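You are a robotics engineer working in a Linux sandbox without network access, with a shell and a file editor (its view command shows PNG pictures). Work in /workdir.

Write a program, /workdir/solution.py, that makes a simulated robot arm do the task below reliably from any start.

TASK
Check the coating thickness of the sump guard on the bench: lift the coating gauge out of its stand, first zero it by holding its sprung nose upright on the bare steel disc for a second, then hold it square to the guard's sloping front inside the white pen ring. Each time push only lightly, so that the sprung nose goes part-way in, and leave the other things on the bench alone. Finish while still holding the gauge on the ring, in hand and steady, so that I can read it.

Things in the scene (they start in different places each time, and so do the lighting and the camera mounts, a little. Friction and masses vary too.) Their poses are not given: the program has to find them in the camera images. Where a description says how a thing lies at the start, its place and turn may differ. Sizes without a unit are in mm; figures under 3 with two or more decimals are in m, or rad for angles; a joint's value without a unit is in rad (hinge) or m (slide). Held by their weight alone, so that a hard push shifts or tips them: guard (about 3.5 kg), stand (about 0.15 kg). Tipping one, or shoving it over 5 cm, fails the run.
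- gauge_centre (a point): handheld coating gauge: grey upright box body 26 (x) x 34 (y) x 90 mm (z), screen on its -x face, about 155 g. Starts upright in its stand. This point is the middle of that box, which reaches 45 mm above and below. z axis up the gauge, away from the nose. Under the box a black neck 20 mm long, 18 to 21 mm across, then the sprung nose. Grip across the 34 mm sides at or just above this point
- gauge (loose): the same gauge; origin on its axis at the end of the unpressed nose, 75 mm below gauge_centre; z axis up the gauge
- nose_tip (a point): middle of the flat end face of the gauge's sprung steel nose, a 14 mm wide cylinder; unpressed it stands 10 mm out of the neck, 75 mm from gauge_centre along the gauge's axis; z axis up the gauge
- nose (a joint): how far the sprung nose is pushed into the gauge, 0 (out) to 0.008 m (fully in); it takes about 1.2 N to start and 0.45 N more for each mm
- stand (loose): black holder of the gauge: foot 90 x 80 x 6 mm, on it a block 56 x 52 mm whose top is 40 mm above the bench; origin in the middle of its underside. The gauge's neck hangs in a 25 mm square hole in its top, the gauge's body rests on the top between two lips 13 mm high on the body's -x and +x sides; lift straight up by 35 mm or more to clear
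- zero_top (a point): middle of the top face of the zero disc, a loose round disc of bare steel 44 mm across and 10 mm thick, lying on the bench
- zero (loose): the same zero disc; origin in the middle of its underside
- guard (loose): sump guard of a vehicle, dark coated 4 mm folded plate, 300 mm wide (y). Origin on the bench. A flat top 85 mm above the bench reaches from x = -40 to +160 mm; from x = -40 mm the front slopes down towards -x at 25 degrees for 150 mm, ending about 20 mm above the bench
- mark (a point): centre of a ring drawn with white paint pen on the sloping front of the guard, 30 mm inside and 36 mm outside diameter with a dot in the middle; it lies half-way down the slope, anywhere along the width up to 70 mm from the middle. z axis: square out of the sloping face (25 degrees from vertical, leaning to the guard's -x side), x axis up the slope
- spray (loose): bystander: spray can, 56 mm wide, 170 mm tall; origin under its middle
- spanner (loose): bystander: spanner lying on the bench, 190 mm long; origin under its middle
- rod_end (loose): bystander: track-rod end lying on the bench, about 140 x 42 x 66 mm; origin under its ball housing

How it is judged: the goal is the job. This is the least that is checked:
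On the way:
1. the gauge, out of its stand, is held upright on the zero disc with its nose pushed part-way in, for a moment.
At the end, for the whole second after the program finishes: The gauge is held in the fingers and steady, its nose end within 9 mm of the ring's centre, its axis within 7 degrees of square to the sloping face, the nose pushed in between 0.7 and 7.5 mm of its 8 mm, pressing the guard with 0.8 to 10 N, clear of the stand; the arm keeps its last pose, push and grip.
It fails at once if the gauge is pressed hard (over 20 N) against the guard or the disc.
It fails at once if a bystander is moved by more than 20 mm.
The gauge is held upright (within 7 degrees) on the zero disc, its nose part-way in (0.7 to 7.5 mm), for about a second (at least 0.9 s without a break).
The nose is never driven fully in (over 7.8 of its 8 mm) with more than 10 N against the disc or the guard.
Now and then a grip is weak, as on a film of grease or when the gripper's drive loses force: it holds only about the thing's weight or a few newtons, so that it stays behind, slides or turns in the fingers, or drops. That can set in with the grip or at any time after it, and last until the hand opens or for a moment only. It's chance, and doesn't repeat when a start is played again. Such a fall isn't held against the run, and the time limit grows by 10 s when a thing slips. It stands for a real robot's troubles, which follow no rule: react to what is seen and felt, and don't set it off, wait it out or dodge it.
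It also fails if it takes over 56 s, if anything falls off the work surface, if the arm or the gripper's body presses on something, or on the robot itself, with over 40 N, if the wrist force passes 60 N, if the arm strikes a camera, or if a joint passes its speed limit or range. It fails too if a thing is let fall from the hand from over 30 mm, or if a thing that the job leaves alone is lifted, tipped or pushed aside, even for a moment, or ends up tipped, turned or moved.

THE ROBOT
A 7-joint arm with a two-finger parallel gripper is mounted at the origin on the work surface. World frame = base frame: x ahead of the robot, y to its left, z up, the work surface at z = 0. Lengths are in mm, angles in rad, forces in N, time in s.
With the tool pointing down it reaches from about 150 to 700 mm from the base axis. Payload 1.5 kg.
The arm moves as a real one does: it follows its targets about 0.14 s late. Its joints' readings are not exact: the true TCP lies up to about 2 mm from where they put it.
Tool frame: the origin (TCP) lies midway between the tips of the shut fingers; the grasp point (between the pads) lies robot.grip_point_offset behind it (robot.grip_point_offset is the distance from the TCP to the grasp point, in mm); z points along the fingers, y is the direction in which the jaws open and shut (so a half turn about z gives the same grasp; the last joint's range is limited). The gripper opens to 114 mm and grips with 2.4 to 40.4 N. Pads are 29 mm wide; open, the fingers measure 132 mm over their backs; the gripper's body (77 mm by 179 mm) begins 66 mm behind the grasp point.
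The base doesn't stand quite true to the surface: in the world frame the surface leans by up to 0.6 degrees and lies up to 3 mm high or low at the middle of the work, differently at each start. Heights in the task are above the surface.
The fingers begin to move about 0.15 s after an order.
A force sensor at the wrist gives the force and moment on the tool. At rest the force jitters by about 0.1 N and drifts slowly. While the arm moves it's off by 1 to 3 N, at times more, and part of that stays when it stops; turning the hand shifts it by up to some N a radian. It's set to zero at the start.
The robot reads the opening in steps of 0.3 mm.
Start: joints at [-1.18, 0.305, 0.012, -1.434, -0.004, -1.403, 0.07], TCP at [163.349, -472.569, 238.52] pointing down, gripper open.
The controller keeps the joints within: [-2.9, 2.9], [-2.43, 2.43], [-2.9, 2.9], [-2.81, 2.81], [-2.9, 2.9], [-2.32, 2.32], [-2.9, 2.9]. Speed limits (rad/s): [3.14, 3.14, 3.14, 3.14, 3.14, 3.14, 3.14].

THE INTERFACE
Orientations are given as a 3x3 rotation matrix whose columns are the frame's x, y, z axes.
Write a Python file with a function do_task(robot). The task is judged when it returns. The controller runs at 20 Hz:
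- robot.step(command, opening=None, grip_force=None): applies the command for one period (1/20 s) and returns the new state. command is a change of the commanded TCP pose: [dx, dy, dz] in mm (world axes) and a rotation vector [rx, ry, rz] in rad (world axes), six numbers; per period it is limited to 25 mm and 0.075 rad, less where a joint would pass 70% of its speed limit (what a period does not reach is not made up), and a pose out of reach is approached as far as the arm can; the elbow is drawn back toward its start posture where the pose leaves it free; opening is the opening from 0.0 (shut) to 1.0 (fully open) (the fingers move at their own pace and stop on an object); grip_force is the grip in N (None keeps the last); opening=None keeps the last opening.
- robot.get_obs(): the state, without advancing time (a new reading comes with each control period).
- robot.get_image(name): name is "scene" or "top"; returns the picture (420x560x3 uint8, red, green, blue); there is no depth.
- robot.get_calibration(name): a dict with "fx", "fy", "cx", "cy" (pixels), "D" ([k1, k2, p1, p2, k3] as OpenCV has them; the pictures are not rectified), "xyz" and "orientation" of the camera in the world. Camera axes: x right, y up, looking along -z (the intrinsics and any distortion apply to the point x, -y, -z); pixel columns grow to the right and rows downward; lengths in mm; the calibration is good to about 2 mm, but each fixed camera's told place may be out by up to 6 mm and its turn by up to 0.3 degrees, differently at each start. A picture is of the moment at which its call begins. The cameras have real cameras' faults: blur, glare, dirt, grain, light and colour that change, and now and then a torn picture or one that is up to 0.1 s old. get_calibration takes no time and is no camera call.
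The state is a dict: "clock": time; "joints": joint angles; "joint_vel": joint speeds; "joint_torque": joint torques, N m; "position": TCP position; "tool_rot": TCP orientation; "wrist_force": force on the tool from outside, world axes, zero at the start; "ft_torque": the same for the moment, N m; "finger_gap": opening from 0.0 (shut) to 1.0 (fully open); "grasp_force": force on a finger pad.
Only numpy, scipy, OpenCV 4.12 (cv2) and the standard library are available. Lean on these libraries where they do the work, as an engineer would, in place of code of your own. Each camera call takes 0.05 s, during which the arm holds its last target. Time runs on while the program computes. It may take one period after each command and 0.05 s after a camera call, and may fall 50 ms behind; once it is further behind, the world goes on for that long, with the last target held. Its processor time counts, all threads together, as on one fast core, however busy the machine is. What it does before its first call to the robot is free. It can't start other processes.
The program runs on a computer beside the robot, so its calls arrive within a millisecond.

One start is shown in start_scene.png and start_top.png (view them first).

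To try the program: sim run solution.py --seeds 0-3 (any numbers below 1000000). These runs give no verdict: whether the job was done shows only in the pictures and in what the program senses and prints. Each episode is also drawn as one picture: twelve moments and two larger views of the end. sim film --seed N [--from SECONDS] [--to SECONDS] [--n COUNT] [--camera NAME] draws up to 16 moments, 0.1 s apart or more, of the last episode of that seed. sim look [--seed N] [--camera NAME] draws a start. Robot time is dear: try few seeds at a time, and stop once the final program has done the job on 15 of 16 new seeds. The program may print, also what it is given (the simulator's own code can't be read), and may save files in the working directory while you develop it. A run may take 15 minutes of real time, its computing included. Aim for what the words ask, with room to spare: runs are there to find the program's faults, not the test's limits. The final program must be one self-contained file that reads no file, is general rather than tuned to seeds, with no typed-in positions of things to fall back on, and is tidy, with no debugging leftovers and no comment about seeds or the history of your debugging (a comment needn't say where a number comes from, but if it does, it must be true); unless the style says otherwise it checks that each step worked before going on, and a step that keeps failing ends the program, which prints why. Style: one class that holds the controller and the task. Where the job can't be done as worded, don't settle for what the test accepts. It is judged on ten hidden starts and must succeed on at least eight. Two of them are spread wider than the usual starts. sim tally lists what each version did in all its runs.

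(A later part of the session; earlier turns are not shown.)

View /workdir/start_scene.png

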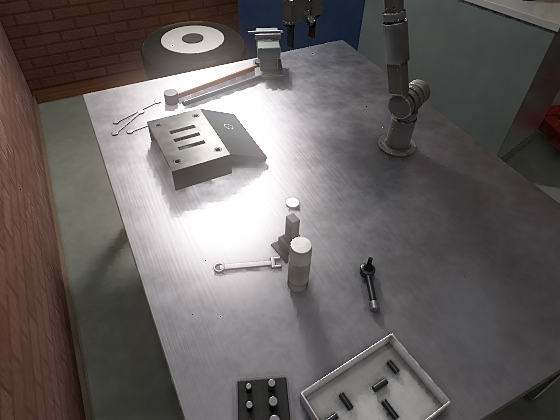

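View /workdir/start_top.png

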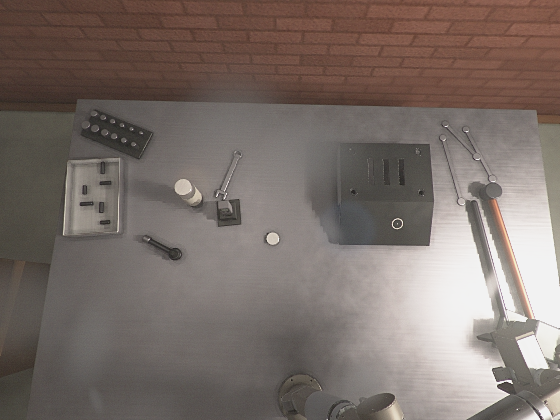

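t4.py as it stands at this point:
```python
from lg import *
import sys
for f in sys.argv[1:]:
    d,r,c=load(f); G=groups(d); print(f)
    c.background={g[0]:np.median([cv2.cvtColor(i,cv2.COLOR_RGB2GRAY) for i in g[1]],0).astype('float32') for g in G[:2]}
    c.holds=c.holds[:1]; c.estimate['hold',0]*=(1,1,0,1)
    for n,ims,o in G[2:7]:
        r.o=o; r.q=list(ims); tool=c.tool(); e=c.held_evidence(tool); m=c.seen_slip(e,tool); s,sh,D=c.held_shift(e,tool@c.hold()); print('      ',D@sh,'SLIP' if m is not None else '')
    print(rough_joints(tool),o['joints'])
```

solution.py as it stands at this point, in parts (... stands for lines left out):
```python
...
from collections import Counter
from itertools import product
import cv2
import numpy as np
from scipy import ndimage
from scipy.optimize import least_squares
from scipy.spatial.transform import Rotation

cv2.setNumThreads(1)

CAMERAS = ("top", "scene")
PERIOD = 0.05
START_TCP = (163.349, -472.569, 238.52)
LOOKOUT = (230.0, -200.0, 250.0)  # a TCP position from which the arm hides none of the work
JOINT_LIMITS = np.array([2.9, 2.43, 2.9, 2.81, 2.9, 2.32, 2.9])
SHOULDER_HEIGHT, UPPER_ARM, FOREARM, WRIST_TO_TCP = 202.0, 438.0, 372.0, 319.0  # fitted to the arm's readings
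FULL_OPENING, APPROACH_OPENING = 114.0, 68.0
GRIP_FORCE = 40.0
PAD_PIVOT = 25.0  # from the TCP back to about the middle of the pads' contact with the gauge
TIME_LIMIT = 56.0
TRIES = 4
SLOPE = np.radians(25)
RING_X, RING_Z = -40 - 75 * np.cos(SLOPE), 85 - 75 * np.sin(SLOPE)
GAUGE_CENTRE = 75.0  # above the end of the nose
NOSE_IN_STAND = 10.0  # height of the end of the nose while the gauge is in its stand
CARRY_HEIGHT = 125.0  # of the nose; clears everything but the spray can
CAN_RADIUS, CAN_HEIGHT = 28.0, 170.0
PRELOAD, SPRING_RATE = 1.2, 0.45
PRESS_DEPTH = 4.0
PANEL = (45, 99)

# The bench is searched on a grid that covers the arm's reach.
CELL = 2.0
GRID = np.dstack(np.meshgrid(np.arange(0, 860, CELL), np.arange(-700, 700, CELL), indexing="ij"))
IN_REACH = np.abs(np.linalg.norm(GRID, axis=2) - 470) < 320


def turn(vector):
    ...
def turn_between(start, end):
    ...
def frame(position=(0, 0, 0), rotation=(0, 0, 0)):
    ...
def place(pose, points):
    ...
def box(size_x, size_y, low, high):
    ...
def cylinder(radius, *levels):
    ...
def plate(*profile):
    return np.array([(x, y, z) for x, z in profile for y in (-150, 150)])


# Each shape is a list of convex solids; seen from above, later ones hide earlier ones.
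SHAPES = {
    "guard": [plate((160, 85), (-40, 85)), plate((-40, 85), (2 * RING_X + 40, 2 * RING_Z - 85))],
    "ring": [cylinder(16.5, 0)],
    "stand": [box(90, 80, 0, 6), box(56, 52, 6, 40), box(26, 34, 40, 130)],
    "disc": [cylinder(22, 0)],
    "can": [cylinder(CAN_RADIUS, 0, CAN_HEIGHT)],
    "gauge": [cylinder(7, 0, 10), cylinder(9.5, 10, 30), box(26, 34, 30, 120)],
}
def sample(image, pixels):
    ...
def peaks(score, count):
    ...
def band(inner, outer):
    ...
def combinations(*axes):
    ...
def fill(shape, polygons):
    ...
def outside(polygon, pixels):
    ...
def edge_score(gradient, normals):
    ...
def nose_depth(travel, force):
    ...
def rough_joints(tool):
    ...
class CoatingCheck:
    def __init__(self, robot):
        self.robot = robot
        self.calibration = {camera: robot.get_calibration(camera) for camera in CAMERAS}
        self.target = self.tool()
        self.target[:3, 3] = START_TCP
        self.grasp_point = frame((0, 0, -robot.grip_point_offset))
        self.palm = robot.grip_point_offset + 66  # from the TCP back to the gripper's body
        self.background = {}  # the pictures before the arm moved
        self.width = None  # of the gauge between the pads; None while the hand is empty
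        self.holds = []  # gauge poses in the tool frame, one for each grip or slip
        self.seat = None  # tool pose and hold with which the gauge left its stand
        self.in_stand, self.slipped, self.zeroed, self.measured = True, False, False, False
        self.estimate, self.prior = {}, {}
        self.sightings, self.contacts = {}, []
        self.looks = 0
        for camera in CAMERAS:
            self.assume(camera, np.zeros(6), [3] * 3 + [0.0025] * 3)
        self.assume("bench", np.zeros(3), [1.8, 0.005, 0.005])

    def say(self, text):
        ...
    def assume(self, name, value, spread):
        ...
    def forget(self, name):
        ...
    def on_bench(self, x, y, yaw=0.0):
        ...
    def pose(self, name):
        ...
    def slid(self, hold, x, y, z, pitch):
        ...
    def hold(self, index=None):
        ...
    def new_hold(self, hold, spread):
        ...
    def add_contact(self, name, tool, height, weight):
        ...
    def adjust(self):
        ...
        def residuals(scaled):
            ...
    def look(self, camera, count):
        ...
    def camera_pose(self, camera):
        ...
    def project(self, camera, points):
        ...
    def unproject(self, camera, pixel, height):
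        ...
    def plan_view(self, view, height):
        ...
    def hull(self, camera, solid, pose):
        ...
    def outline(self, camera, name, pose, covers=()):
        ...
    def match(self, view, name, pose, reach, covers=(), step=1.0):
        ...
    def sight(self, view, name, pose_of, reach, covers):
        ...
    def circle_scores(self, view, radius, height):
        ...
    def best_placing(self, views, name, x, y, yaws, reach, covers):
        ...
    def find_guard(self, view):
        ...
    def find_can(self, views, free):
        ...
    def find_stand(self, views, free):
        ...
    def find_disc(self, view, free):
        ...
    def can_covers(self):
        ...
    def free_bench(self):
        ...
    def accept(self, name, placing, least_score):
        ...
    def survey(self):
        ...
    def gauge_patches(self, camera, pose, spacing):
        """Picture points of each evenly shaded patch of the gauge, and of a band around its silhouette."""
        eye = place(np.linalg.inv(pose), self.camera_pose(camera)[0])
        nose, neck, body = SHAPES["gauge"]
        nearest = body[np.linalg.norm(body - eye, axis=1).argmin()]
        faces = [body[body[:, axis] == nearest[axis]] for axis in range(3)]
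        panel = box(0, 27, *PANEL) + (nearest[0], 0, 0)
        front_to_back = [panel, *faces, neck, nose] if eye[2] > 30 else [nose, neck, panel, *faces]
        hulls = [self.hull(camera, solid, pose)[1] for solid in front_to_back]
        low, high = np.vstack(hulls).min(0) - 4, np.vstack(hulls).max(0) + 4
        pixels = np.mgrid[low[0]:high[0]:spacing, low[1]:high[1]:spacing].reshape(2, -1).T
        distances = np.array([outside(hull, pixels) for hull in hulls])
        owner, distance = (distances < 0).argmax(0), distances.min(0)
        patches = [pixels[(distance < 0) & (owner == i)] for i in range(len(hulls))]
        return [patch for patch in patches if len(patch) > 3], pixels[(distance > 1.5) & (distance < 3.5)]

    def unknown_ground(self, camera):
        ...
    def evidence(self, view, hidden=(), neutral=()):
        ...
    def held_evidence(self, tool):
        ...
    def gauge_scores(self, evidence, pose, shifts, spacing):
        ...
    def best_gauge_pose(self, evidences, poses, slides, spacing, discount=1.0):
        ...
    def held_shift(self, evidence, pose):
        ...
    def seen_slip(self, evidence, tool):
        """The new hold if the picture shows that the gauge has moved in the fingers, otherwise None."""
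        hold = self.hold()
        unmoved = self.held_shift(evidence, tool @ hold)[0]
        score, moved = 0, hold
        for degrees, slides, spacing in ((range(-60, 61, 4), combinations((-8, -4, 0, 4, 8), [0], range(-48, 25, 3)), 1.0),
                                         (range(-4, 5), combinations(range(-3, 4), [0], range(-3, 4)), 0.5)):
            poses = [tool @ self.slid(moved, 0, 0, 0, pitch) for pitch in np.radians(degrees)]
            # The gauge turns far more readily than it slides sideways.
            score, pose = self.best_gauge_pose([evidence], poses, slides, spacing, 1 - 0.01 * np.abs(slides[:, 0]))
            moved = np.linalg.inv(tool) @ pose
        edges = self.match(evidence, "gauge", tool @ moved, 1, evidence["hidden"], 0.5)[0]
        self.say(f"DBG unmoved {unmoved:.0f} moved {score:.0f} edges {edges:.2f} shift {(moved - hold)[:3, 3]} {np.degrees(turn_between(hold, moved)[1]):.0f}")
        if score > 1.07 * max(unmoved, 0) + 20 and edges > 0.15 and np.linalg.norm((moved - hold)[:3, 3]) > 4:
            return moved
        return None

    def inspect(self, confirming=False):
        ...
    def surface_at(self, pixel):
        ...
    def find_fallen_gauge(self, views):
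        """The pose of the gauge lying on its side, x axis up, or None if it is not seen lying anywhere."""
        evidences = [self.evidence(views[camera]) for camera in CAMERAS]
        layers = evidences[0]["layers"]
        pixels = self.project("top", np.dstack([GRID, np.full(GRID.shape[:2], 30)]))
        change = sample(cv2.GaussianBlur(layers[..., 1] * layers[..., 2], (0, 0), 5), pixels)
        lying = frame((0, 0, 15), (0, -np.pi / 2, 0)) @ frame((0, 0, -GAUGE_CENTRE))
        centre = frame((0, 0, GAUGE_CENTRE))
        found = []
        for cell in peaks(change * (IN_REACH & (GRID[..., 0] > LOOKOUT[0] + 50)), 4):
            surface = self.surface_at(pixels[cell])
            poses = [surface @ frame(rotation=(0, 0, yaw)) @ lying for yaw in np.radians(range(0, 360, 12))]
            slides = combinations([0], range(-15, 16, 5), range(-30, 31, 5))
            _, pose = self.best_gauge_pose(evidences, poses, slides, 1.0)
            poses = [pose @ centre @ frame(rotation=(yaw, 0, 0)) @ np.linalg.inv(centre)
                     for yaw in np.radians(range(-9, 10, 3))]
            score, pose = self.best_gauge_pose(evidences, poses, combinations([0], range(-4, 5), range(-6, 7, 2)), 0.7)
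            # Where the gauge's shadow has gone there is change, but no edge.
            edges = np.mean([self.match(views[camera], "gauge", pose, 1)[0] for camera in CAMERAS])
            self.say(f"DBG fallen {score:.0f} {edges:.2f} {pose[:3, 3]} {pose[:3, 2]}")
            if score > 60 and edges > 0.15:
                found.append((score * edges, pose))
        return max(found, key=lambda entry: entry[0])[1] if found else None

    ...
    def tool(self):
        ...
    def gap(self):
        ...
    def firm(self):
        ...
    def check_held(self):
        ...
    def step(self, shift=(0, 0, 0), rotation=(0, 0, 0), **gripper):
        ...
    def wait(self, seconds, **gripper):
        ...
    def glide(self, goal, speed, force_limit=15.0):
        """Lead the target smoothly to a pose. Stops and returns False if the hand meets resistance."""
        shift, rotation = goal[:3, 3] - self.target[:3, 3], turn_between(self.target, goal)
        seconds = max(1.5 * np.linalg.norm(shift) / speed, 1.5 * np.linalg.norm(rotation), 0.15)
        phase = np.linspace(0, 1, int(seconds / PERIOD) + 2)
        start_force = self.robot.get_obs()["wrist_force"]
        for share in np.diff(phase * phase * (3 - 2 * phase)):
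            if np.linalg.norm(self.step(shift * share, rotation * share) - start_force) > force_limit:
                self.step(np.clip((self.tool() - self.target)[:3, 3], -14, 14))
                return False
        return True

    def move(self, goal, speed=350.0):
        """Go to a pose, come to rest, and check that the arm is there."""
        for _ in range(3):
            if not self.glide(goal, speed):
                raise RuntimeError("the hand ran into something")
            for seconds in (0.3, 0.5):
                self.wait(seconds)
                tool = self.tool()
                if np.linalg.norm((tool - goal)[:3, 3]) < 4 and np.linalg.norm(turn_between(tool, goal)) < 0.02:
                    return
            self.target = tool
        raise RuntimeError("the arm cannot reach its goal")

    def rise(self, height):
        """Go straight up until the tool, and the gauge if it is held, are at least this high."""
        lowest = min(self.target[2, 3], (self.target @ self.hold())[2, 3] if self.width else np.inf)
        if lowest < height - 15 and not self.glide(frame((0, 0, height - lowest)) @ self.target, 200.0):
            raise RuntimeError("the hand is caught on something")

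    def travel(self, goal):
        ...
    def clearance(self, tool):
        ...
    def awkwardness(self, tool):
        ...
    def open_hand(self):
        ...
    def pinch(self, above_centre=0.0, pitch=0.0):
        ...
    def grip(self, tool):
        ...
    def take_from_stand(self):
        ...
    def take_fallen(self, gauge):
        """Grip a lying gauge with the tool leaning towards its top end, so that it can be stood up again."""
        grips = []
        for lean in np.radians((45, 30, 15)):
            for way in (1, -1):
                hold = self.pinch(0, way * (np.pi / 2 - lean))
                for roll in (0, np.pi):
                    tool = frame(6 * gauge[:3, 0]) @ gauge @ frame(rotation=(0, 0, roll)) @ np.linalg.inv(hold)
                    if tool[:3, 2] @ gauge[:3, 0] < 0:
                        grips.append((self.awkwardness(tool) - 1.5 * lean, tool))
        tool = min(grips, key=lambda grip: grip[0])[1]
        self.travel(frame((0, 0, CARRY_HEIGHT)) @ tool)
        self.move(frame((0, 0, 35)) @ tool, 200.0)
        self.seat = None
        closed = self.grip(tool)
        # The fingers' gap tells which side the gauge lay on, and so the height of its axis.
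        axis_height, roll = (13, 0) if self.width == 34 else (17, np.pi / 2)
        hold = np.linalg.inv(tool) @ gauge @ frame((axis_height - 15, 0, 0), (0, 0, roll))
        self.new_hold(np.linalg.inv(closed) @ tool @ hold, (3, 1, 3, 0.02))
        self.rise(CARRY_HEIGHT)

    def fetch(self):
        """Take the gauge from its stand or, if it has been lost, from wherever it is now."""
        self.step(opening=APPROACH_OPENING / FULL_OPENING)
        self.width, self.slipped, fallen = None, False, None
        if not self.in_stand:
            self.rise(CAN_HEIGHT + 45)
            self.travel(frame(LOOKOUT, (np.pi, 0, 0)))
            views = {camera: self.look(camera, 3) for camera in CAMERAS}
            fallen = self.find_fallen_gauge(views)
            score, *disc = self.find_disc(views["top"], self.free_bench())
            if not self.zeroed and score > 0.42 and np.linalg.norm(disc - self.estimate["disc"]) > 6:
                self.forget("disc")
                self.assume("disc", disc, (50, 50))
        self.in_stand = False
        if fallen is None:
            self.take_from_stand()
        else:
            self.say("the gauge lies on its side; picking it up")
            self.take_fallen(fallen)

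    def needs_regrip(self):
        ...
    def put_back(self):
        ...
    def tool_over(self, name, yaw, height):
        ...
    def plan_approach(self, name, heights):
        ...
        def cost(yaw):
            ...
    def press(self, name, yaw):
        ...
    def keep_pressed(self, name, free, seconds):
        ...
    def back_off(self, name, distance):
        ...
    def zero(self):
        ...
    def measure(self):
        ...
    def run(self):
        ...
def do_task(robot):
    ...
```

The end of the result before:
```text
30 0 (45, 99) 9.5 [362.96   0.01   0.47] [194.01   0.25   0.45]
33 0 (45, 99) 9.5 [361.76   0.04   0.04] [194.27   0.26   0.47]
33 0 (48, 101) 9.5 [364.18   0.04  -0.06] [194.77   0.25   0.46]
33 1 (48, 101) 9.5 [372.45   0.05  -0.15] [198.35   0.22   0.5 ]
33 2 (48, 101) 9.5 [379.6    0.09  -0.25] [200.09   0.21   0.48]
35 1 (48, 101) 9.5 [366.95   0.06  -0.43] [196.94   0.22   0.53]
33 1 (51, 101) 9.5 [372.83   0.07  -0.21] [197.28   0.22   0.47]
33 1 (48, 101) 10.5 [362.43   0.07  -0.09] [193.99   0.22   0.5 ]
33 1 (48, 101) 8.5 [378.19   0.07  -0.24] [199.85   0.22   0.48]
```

```bash
cd /workdir; python3 - <<'E'
s=open('solution.py').read()
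def rep(a,b):
    global s
    assert a in s,a
    s=s.replace(a,b)
rep("PANEL = (45, 99)\n","")
rep("box(0, 27, *PANEL) + (nearest[0], 0, 0)","box(0, 27, 47, 100) + (nearest[0], 0, 0)  # the dark back, or the screen and keys")
rep('''cylinder(9.5, 10, 30), box(26, 34, 30, 120)],''','''cylinder(9, 10, 32), box(25, 33, 32, 120)],  # less its rounded edges''')
rep('''        edges = self.match(evidence, "gauge", tool @ moved, 1, evidence["hidden"], 0.5)[0]
''','''        old_edges, edges = (self.match(evidence, "gauge", tool @ each, 1, evidence["hidden"], 0.5)[0]
                            for each in (hold, moved))
''')
rep("edges {edges:.2f} shift","edges {old_edges:.2f} {edges:.2f} shift")
rep("+ 20 and edges > 0.15 and","+ 20 and edges > old_edges - 0.02 and")
open('solution.py','w').write(s)
E
python3 t4.py old/r216895658.pk old/r216951174.pk | grep DBG
cat > hook_drop.txt <<'E'

def HOOK(s,k):
    c=s.c; t=s.get_obs()['clock']
    if c.width and not hasattr(s,'t0'): s.t0=t+DELAYS[int(c.prior['can'][0][0]+c.prior['can'][0][1])%len(DELAYS)]; print('drop at',s.t0)
    if hasattr(s,'t0'):
        if s.t0<t<s.t0+0.3: k=dict(k,opening=0.33)
        elif s.t0<t and not hasattr(s,'done'): s.done=1; k=dict(k,opening=0.)
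    return k
E
mv logs/* old/; (cat solution.py wrap.txt hook_drop.txt; echo "DELAYS=[1.5,2.2,11.0,12.5]") > dev.py; sim run dev.py --seeds 8-11
```

```text
 10.2 s  DBG unmoved 534 moved 528 edges 0.22 0.21 shift [-0.02 -0.   -4.  ] -0
 17.4 s  DBG unmoved 529 moved 532 edges 0.23 0.20 shift [ 1.41  0.   -6.06] 1
 19.8 s  DBG unmoved 352 moved 347 edges 0.23 0.23 shift [ 2.45 -0.   -4.08] 1
 21.0 s  DBG unmoved 47 moved 297 edges 0.26 0.13 shift [-84.02  -0.    24.83] -34
 25.6 s  DBG unmoved 478 moved 479 edges 0.29 0.29 shift [ 1.54 -0.   -0.06] 1
 10.6 s  DBG unmoved 426 moved 426 edges 0.36 0.36 shift [-0.  0. -0.] 0
 17.5 s  DBG unmoved 413 moved 416 edges 0.40 0.39 shift [-0.54 -0.    0.02] -1
 19.9 s  DBG unmoved 230 moved 226 edges 0.28 0.28 shift [-0.01  0.   -1.  ] 0
 21.0 s  DBG unmoved -36 moved 115 edges 0.15 0.24 shift [-16.82  -0.     2.8 ] -8
 25.1 s  DBG unmoved -104 moved 32 edges 0.11 0.16 shift [-18.67   0.     1.55] -8
seed 8: ran (41.07 s, 2.62 s of it while the program computed)
  peaks (forces smoothed over 0.04 s; joint_speed as a share of its limit): {'wrist_N': 2.64, 'joint_speed': 0.43}
  printed:
      7.8 s  holding the gauge: 34 mm, 1.3 N
    drop at 18.7917
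     10.7 s  DBG unmoved 71 moved 73 edges 0.26 0.25 shift [ 0. -0. -4.] -0
     10.7 s  DBG shift [0.2 0.8]
     14.9 s  touched the disc +0.1 mm beyond where it was expected
     16.2 s  held on the disc with 3.2 N
     17.7 s  DBG unmoved 84 moved 88 edges 0.23 0.31 shift [-0. -0. -5.] 0
     17.7 s  DBG shift [-0.   1.2]
     19.5 s  measure: the gauge has slipped out of the fingers
     22.5 s  DBG fallen 792 0.38 [204.57 -78.39  16.06] [ 0.89  0.45 -0.01]
     22.7 s  DBG fallen 635 0.03 [372.17 473.26  12.74] [ 0.05 -1.    0.  ]
     22.8 s  DBG fallen -21 0.03 [ 548.43 -427.49   16.18] [-0.31 -0.95  0.01]
     23.0 s  DBG fallen -130 -0.00 [ 674.44 -400.5    15.5 ] [-0.26 -0.97  0.01]
     23.2 s  the gauge lies on its side; picking it up
     28.2 s  holding the gauge: 34 mm, 1.6 N
     33.5 s  DBG unmoved 497 moved 501 edges 0.30 0.33 shift [ 3.46 -0.04  7.95] 2
     33.5 s  DBG shift [ 1.  -0.4]
     34.8 s  DBG unmoved 447 moved 439 edges 0.27 0.29 shift [ 1.22 -0.01  5.3 ] 3
     34.8 s  DBG shift [ 0.4 -0.8]
     37.8 s  touched the ring -2.6 mm beyond where it was expected
     38.3 s  held on the ring with 3.1 N
     38.7 s  DBG unmoved 312 moved 321 edges 0.22 0.23 shift [ 0.2  -0.01 -0.19] -2
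     38.8 s  the gauge is on the ring and can be read
    logs/r217854812.pk after 1 s: dF [0.03 0.08 0.12] gap 33.6 hold [array([-0.35, -0.25,  2.73,  0.  ])] nose in ring [-0.11 -0.52 -3.72]
seed 9: ran (32.17 s, 2.32 s of it while the program computed)
  peaks (forces smoothed over 0.04 s; joint_speed as a share of its limit): {'wrist_N': 33.97, 'joint_speed': 0.63}
  printed:
      8.0 s  holding the gauge: 34 mm, 1.3 N
    drop at 10.1667
     10.7 s  zero: the grip has gone weak
     10.9 s  put_back: the gauge has slipped out of the fingers
     14.4 s  DBG fallen 1092 0.02 [ 325.7  -171.52   14.52] [-0.45  0.89  0.  ]
     14.6 s  DBG fallen 1582 0.06 [775.08 373.41  13.39] [-0.5  -0.87  0.  ]
     14.7 s  DBG fallen 1136 0.16 [176.65 446.43  14.43] [ 0.95 -0.31 -0.  ]
     14.9 s  DBG fallen -283 -0.05 [ 320.35 -503.51   14.72] [-0.41 -0.91  0.  ]
     15.0 s  the gauge lies on its side; picking it up
     19.4 s  fetch: the hand ran into something
     19.5 s  fetch: the hand is caught on something
     24.5 s  DBG fallen 1096 0.01 [ 319.38 -177.53   14.53] [-0.36  0.93  0.  ]
     24.7 s  DBG fallen 1586 0.05 [774.99 373.66  13.39] [-0.5  -0.87  0.  ]
     24.9 s  DBG fallen 1099 0.17 [177.88 458.34  14.42] [ 0.95 -0.31 -0.  ]
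     25.0 s  DBG fallen -314 -0.05 [ 317.63 -503.99   14.73] [-0.41 -0.91  0.  ]
     25.1 s  the gauge lies on its side; picking it up
     29.6 s  fetch: the hand ran into something
     29.9 s  fetch: the hand is caught on something
    Stopped: fetch failed 4 times, last because the hand is caught on something
    logs/r217825121.pk after 1 s: dF [ 1.29  1.56 -3.95] gap 67.8 hold [array([0., 0., 0., 0.])] nose in ring [-133.35  741.87   -6.11]
seed 10: stopped at 28.67 s: the arm or the gripper's body pressed on something with over 40 N (arm forearm on table_c0) (28.67 s, 2.44 s of it while the program computed)
  peaks (forces smoothed over 0.04 s; joint_speed as a share of its limit): {'wrist_N': 3.36, 'joint_speed': 0.68}
  printed:
      8.1 s  holding the gauge: 34 mm, 2.2 N
    drop at 9.55
     10.0 s  zero: the grip has gone weak
     10.3 s  put_back: the gauge has slipped out of the fingers
     13.6 s  DBG fallen 1270 0.30 [768.31 151.58  12.64] [-0.1   0.99  0.  ]
     13.8 s  DBG fallen 101 0.09 [522.63 473.34  14.78] [-0.54 -0.84  0.  ]
     13.9 s  DBG fallen -763 0.28 [ 341.38 -684.11   12.96] [ 0.95  0.31 -0.  ]
     14.0 s  DBG fallen -715 0.29 [ 459.06 -657.54   12.37] [-0.99 -0.16  0.01]
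     14.2 s  the gauge lies on its side; picking it up
     19.9 s  fetch: the arm cannot reach its goal
     25.2 s  DBG fallen 1238 0.12 [ 189.17 -432.21   14.42] [ 0.99 -0.1  -0.01]
     25.3 s  DBG fallen 944 0.16 [ 253.61 -232.1    14.55] [ 0.45  0.89 -0.  ]
     25.5 s  DBG fallen 903 0.16 [ 265.   -199.1    14.57] [ 0.5   0.87 -0.  ]
     25.6 s  DBG fallen 931 0.12 [ 244.62 -376.51   14.25] [ 0.41  0.91 -0.  ]
     25.8 s  the gauge lies on its side; picking it up
seed 11: ran (28.87 s, 1.88 s of it while the program computed)
  peaks (forces smoothed over 0.04 s; joint_speed as a share of its limit): {'wrist_N': 2.36, 'joint_speed': 0.39}
  printed:
      7.8 s  holding the gauge: 34 mm, 1.5 N
    drop at 9.9833
     10.2 s  DBG unmoved 295 moved 305 edges 0.25 0.14 shift [-15.06  -0.    47.21] -5
     10.2 s  DBG shift [0.8 0.4]
     14.4 s  touched the disc -0.6 mm beyond where it was expected
     15.7 s  held on the disc with 3.7 N
     17.2 s  DBG unmoved 273 moved 280 edges 0.28 0.23 shift [-1.58  0.   -0.  ] -1
     17.2 s  DBG shift [-0.2 -0. ]
     20.9 s  DBG unmoved 840 moved 826 edges 0.24 0.24 shift [ 3.98  0.   -5.11] 2
     20.9 s  DBG shift [0.4 1.2]
     22.1 s  DBG unmoved 746 moved 747 edges 0.24 0.26 shift [ 1.49 -0.   -5.02] 1
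     22.1 s  DBG shift [-0.   1.2]
     25.7 s  touched the ring +1.8 mm beyond where it was expected
     26.2 s  held on the ring with 3.8 N
     26.5 s  DBG unmoved 479 moved 480 edges 0.24 0.24 shift [-3.08 -0.   -1.99] -2
     26.6 s  the gauge is on the ring and can be read
    logs/r217823237.pk after 1 s: dF [ 0.09 -0.02 -0.19] gap 33.6 hold [array([ 1.58, -0.12, -0.28,  0.  ])] nose in ring [-1.13 -1.84 -4.33]
seed 8 drawn, picture: /workdir/pics/film_47_8.png
seed 9 drawn, picture: /workdir/pics/film_47_9.png
seed 10 drawn, picture: /workdir/pics/film_47_10.png
seed 11 drawn, picture: /workdir/pics/film_47_11.png
4 run
```

View /workdir/pics/film_47_9.png

View /workdir/pics/film_47_10.png

View /workdir/pics/film_47_8.png

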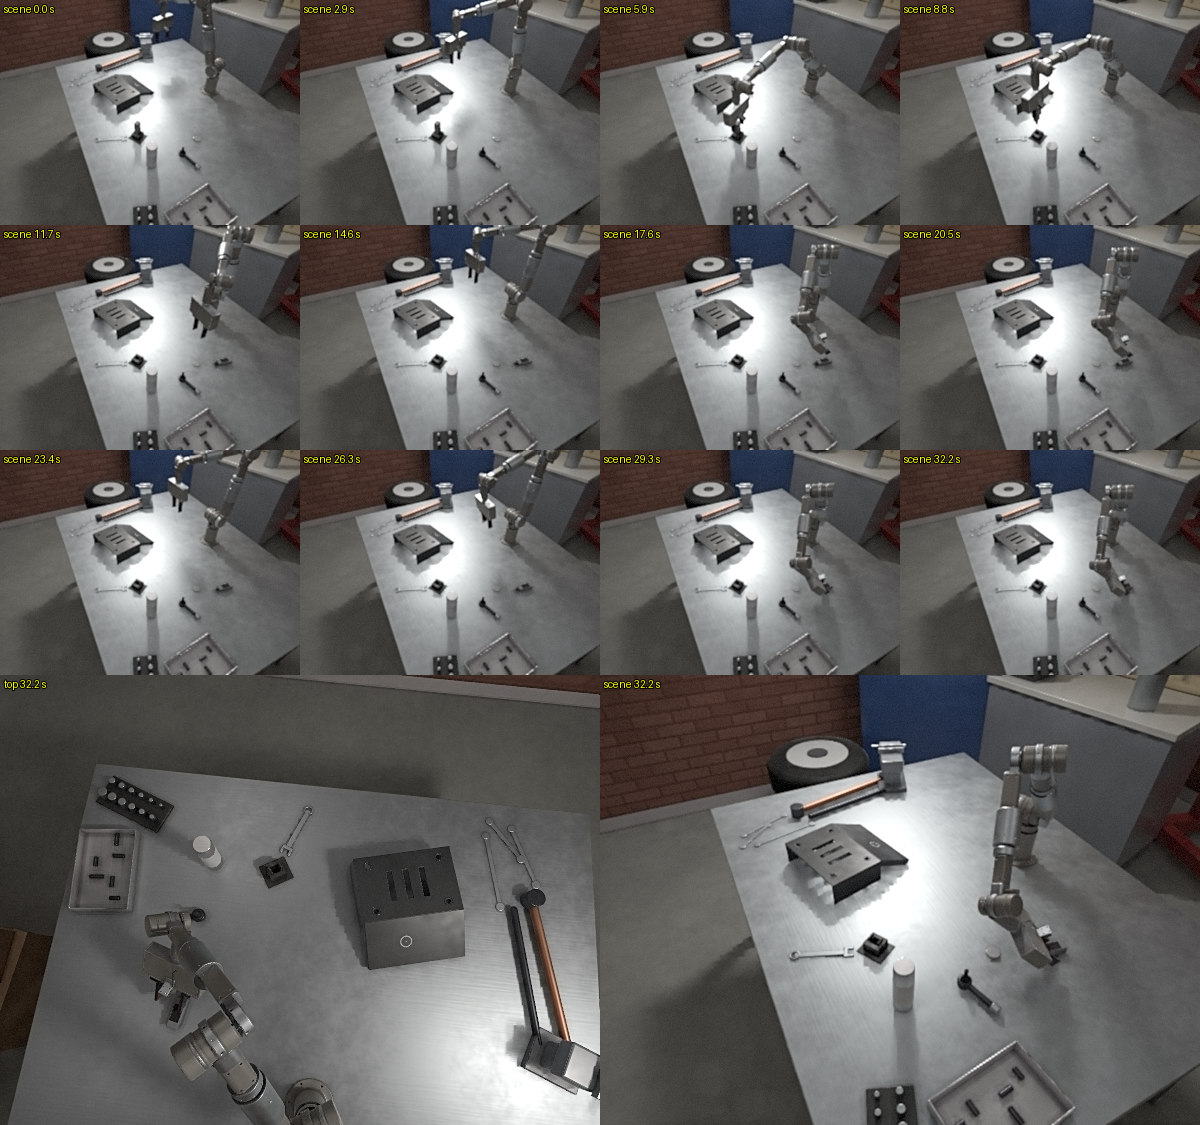

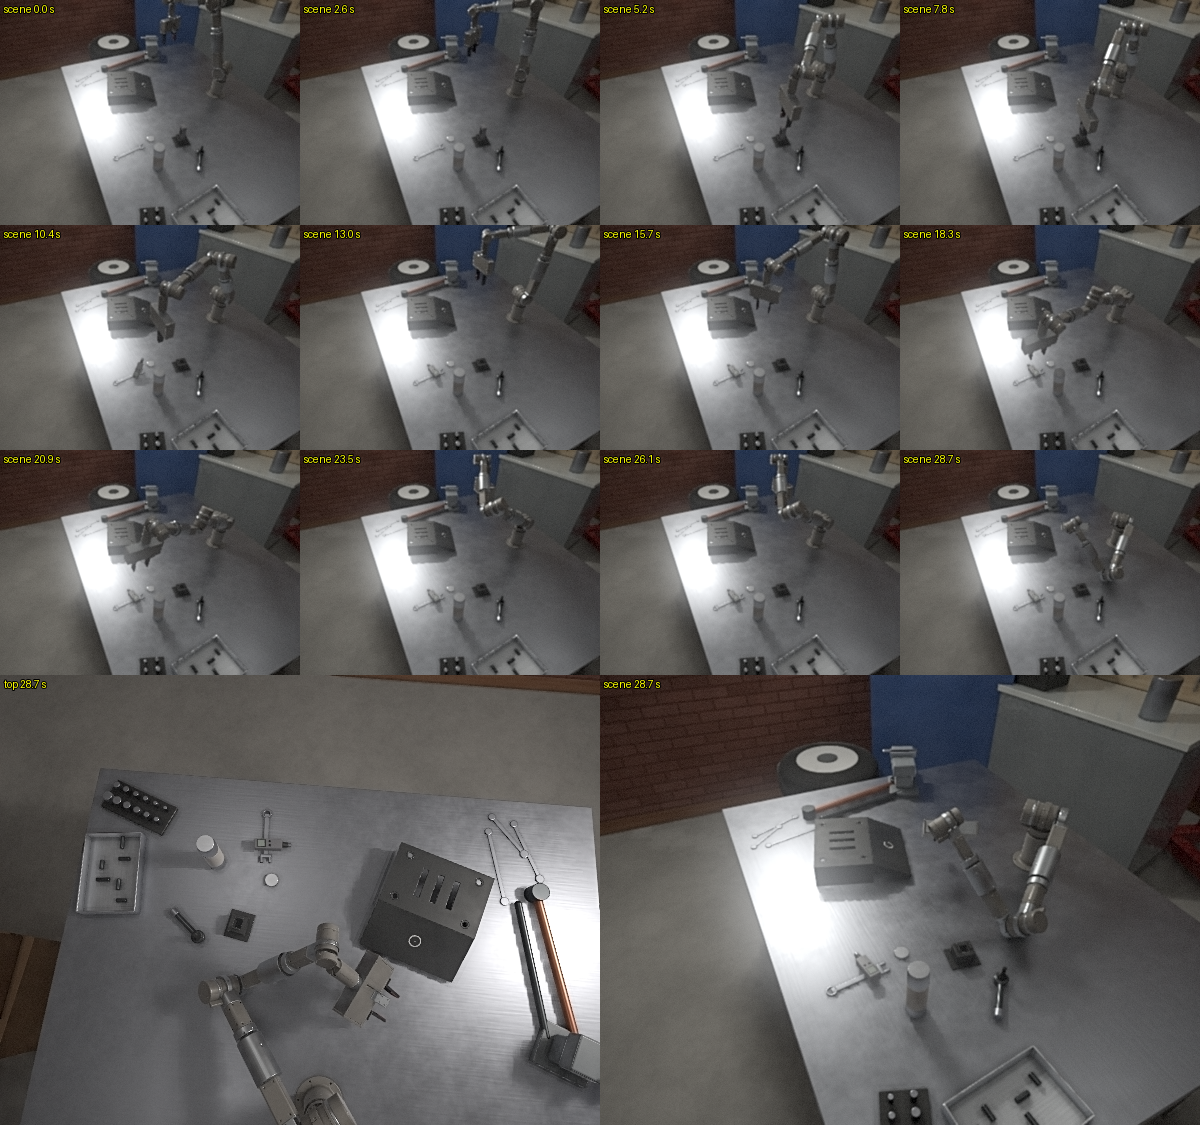

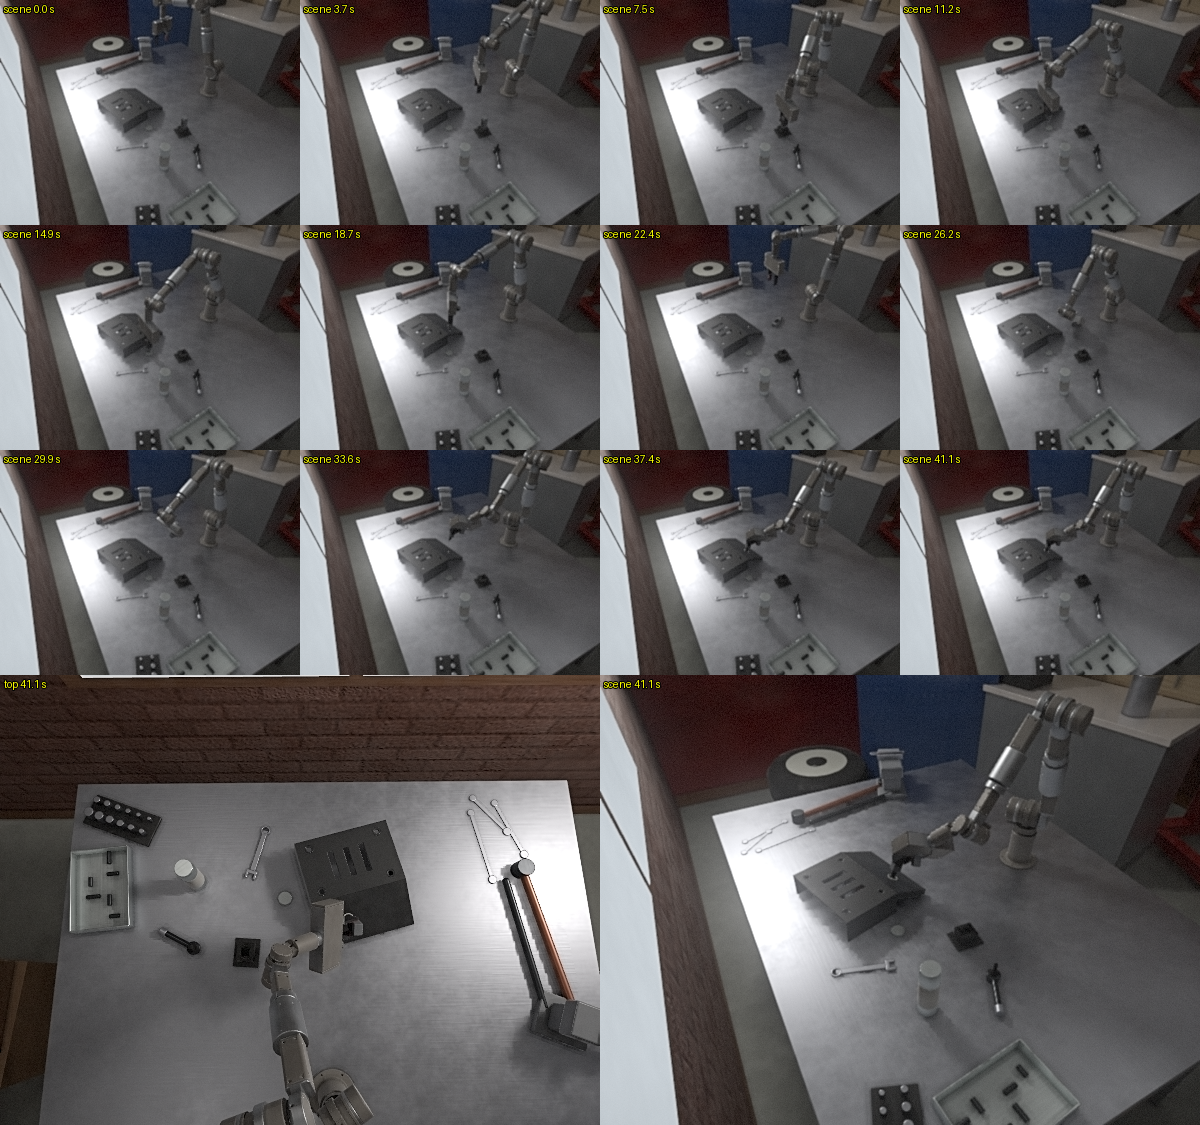

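```bash
cd /workdir; python3 - <<'E'
s=open('solution.py').read()
def rep(a,b):
    global s
    assert a in s,a
    s=s.replace(a,b)
rep("LOOKOUT = (230.0, -200.0, 250.0)  # a TCP position from which the arm hides none of the work\n","")
rep("change * (IN_REACH & (GRID[..., 0] > LOOKOUT[0] + 50)), 4)","change * IN_REACH, 5)")
rep("self.travel(frame(LOOKOUT, (np.pi, 0, 0)))","self.travel(self.home)")
rep('''        self.target = self.tool()
        self.target[:3, 3] = START_TCP
''','''        self.home = self.tool()
        self.home[:3, 3] = START_TCP
        self.target = self.home.copy()  # the commanded tool pose
''')
rep("edges > 0.15:","edges > 0.2:")
rep('''                self.step(np.clip((self.tool() - self.target)[:3, 3], -14, 14))
''','''                self.step(np.clip((self.tool() - self.target)[:3, 3], -14, 14))
                self.wait(0.3)
''')
rep('''        for _ in range(3):
            if not self.glide(goal, speed):''','''        if rough_joints(goal)[3] > -0.25:
            raise RuntimeError("the goal is beyond the arm's reach")
        for _ in range(3):
            if not self.glide(goal, speed):''')
rep('''        if lowest < height - 15 and not self.glide(frame((0, 0, height - lowest)) @ self.target, 200.0):
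            raise RuntimeError("the hand is caught on something")
''','''        if lowest > height - 15:
            return
        goal = frame((0, 0, height - lowest)) @ self.target
        for _ in range(20):  # at full stretch, draw in towards the base on the way up
            if rough_joints(goal)[3] > -0.4:
                goal[:2, 3] *= 0.99
        if not self.glide(goal, 200.0):
            raise RuntimeError("the hand is caught on something")
''')
rep('''                        grips.append((self.awkwardness(tool) - 1.5 * lean, tool))
        tool = min(grips, key=lambda grip: grip[0])[1]
        self.travel(frame((0, 0, CARRY_HEIGHT)) @ tool)
        self.move(frame((0, 0, 35)) @ tool, 200.0)
''','''                        grips.append((self.awkwardness(tool) - 1.5 * lean, tool))
        tool = min(grips, key=lambda grip: grip[0])[1]
        self.travel(frame((0, 0, 100)) @ tool)
        self.glide(frame((0, 0, 40)) @ tool, 200.0)
        if not self.glide(tool, 50.0, 6.0):
            raise RuntimeError("the fingers met something on the way down to the gauge")
''')
rep('''        for lean in np.radians((45, 30, 15)):
            for way in (1, -1):
                hold = self.pinch(0, way * (np.pi / 2 - lean))
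                for roll in (0, np.pi):
                    tool = frame(6 * gauge[:3, 0]) @ gauge @ frame(rotation=(0, 0, roll)) @ np.linalg.inv(hold)
                    if tool[:3, 2] @ gauge[:3, 0] < 0:
                        grips.append((self.awkwardness(tool) - 1.5 * lean, tool))
''','''        raised = gauge @ frame((6, 0, 0))  # keeps the fingertips off the surface
        for lean, flip in product(np.radians((45, 30, 15)), (0, np.pi)):
            tool = raised @ np.linalg.inv(self.pinch(0, np.pi / 2 - lean)) @ frame(rotation=(0, 0, flip))
            grips.append((self.awkwardness(tool) - 1.5 * lean, tool))
''')
rep('''        hold = np.linalg.inv(tool) @ gauge @ frame((axis_height - 15, 0, 0), (0, 0, roll))
        self.new_hold(np.linalg.inv(closed) @ tool @ hold, (3, 1, 3, 0.02))
''','''        self.new_hold(np.linalg.inv(tool) @ gauge @ frame((axis_height - 15, 0, 0), (0, 0, roll)), (3, 1, 3, 0.02))
''')
rep('''        self.seat = None
        closed = self.grip(tool)
''','''        self.seat = None
        self.grip(tool)
''')
rep("self.pinch(0, np.pi / 2 - lean)","self.pinch(0, lean - np.pi / 2)")
open('solution.py','w').write(s)
from solution import *
class C: grasp_point=frame((0,0,-11.5))
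lying = frame((0, 0, 15), (0, -np.pi / 2, 0)) @ frame((0, 0, -GAUGE_CENTRE))
print(lying.round(2)); print((lying@np.linalg.inv(CoatingCheck.pinch(C,0,np.radians(30)-np.pi/2))).round(2))
E
```

```text
[[ 0.  0. -1. 75.]
 [ 0.  1.  0.  0.]
 [ 1.  0.  0. 15.]
 [ 0.  0.  0.  1.]]
[[-0.87  0.    0.5   5.75]
 [-0.   -1.    0.   -0.  ]
 [ 0.5  -0.    0.87 24.96]
 [ 0.    0.    0.    1.  ]]
```

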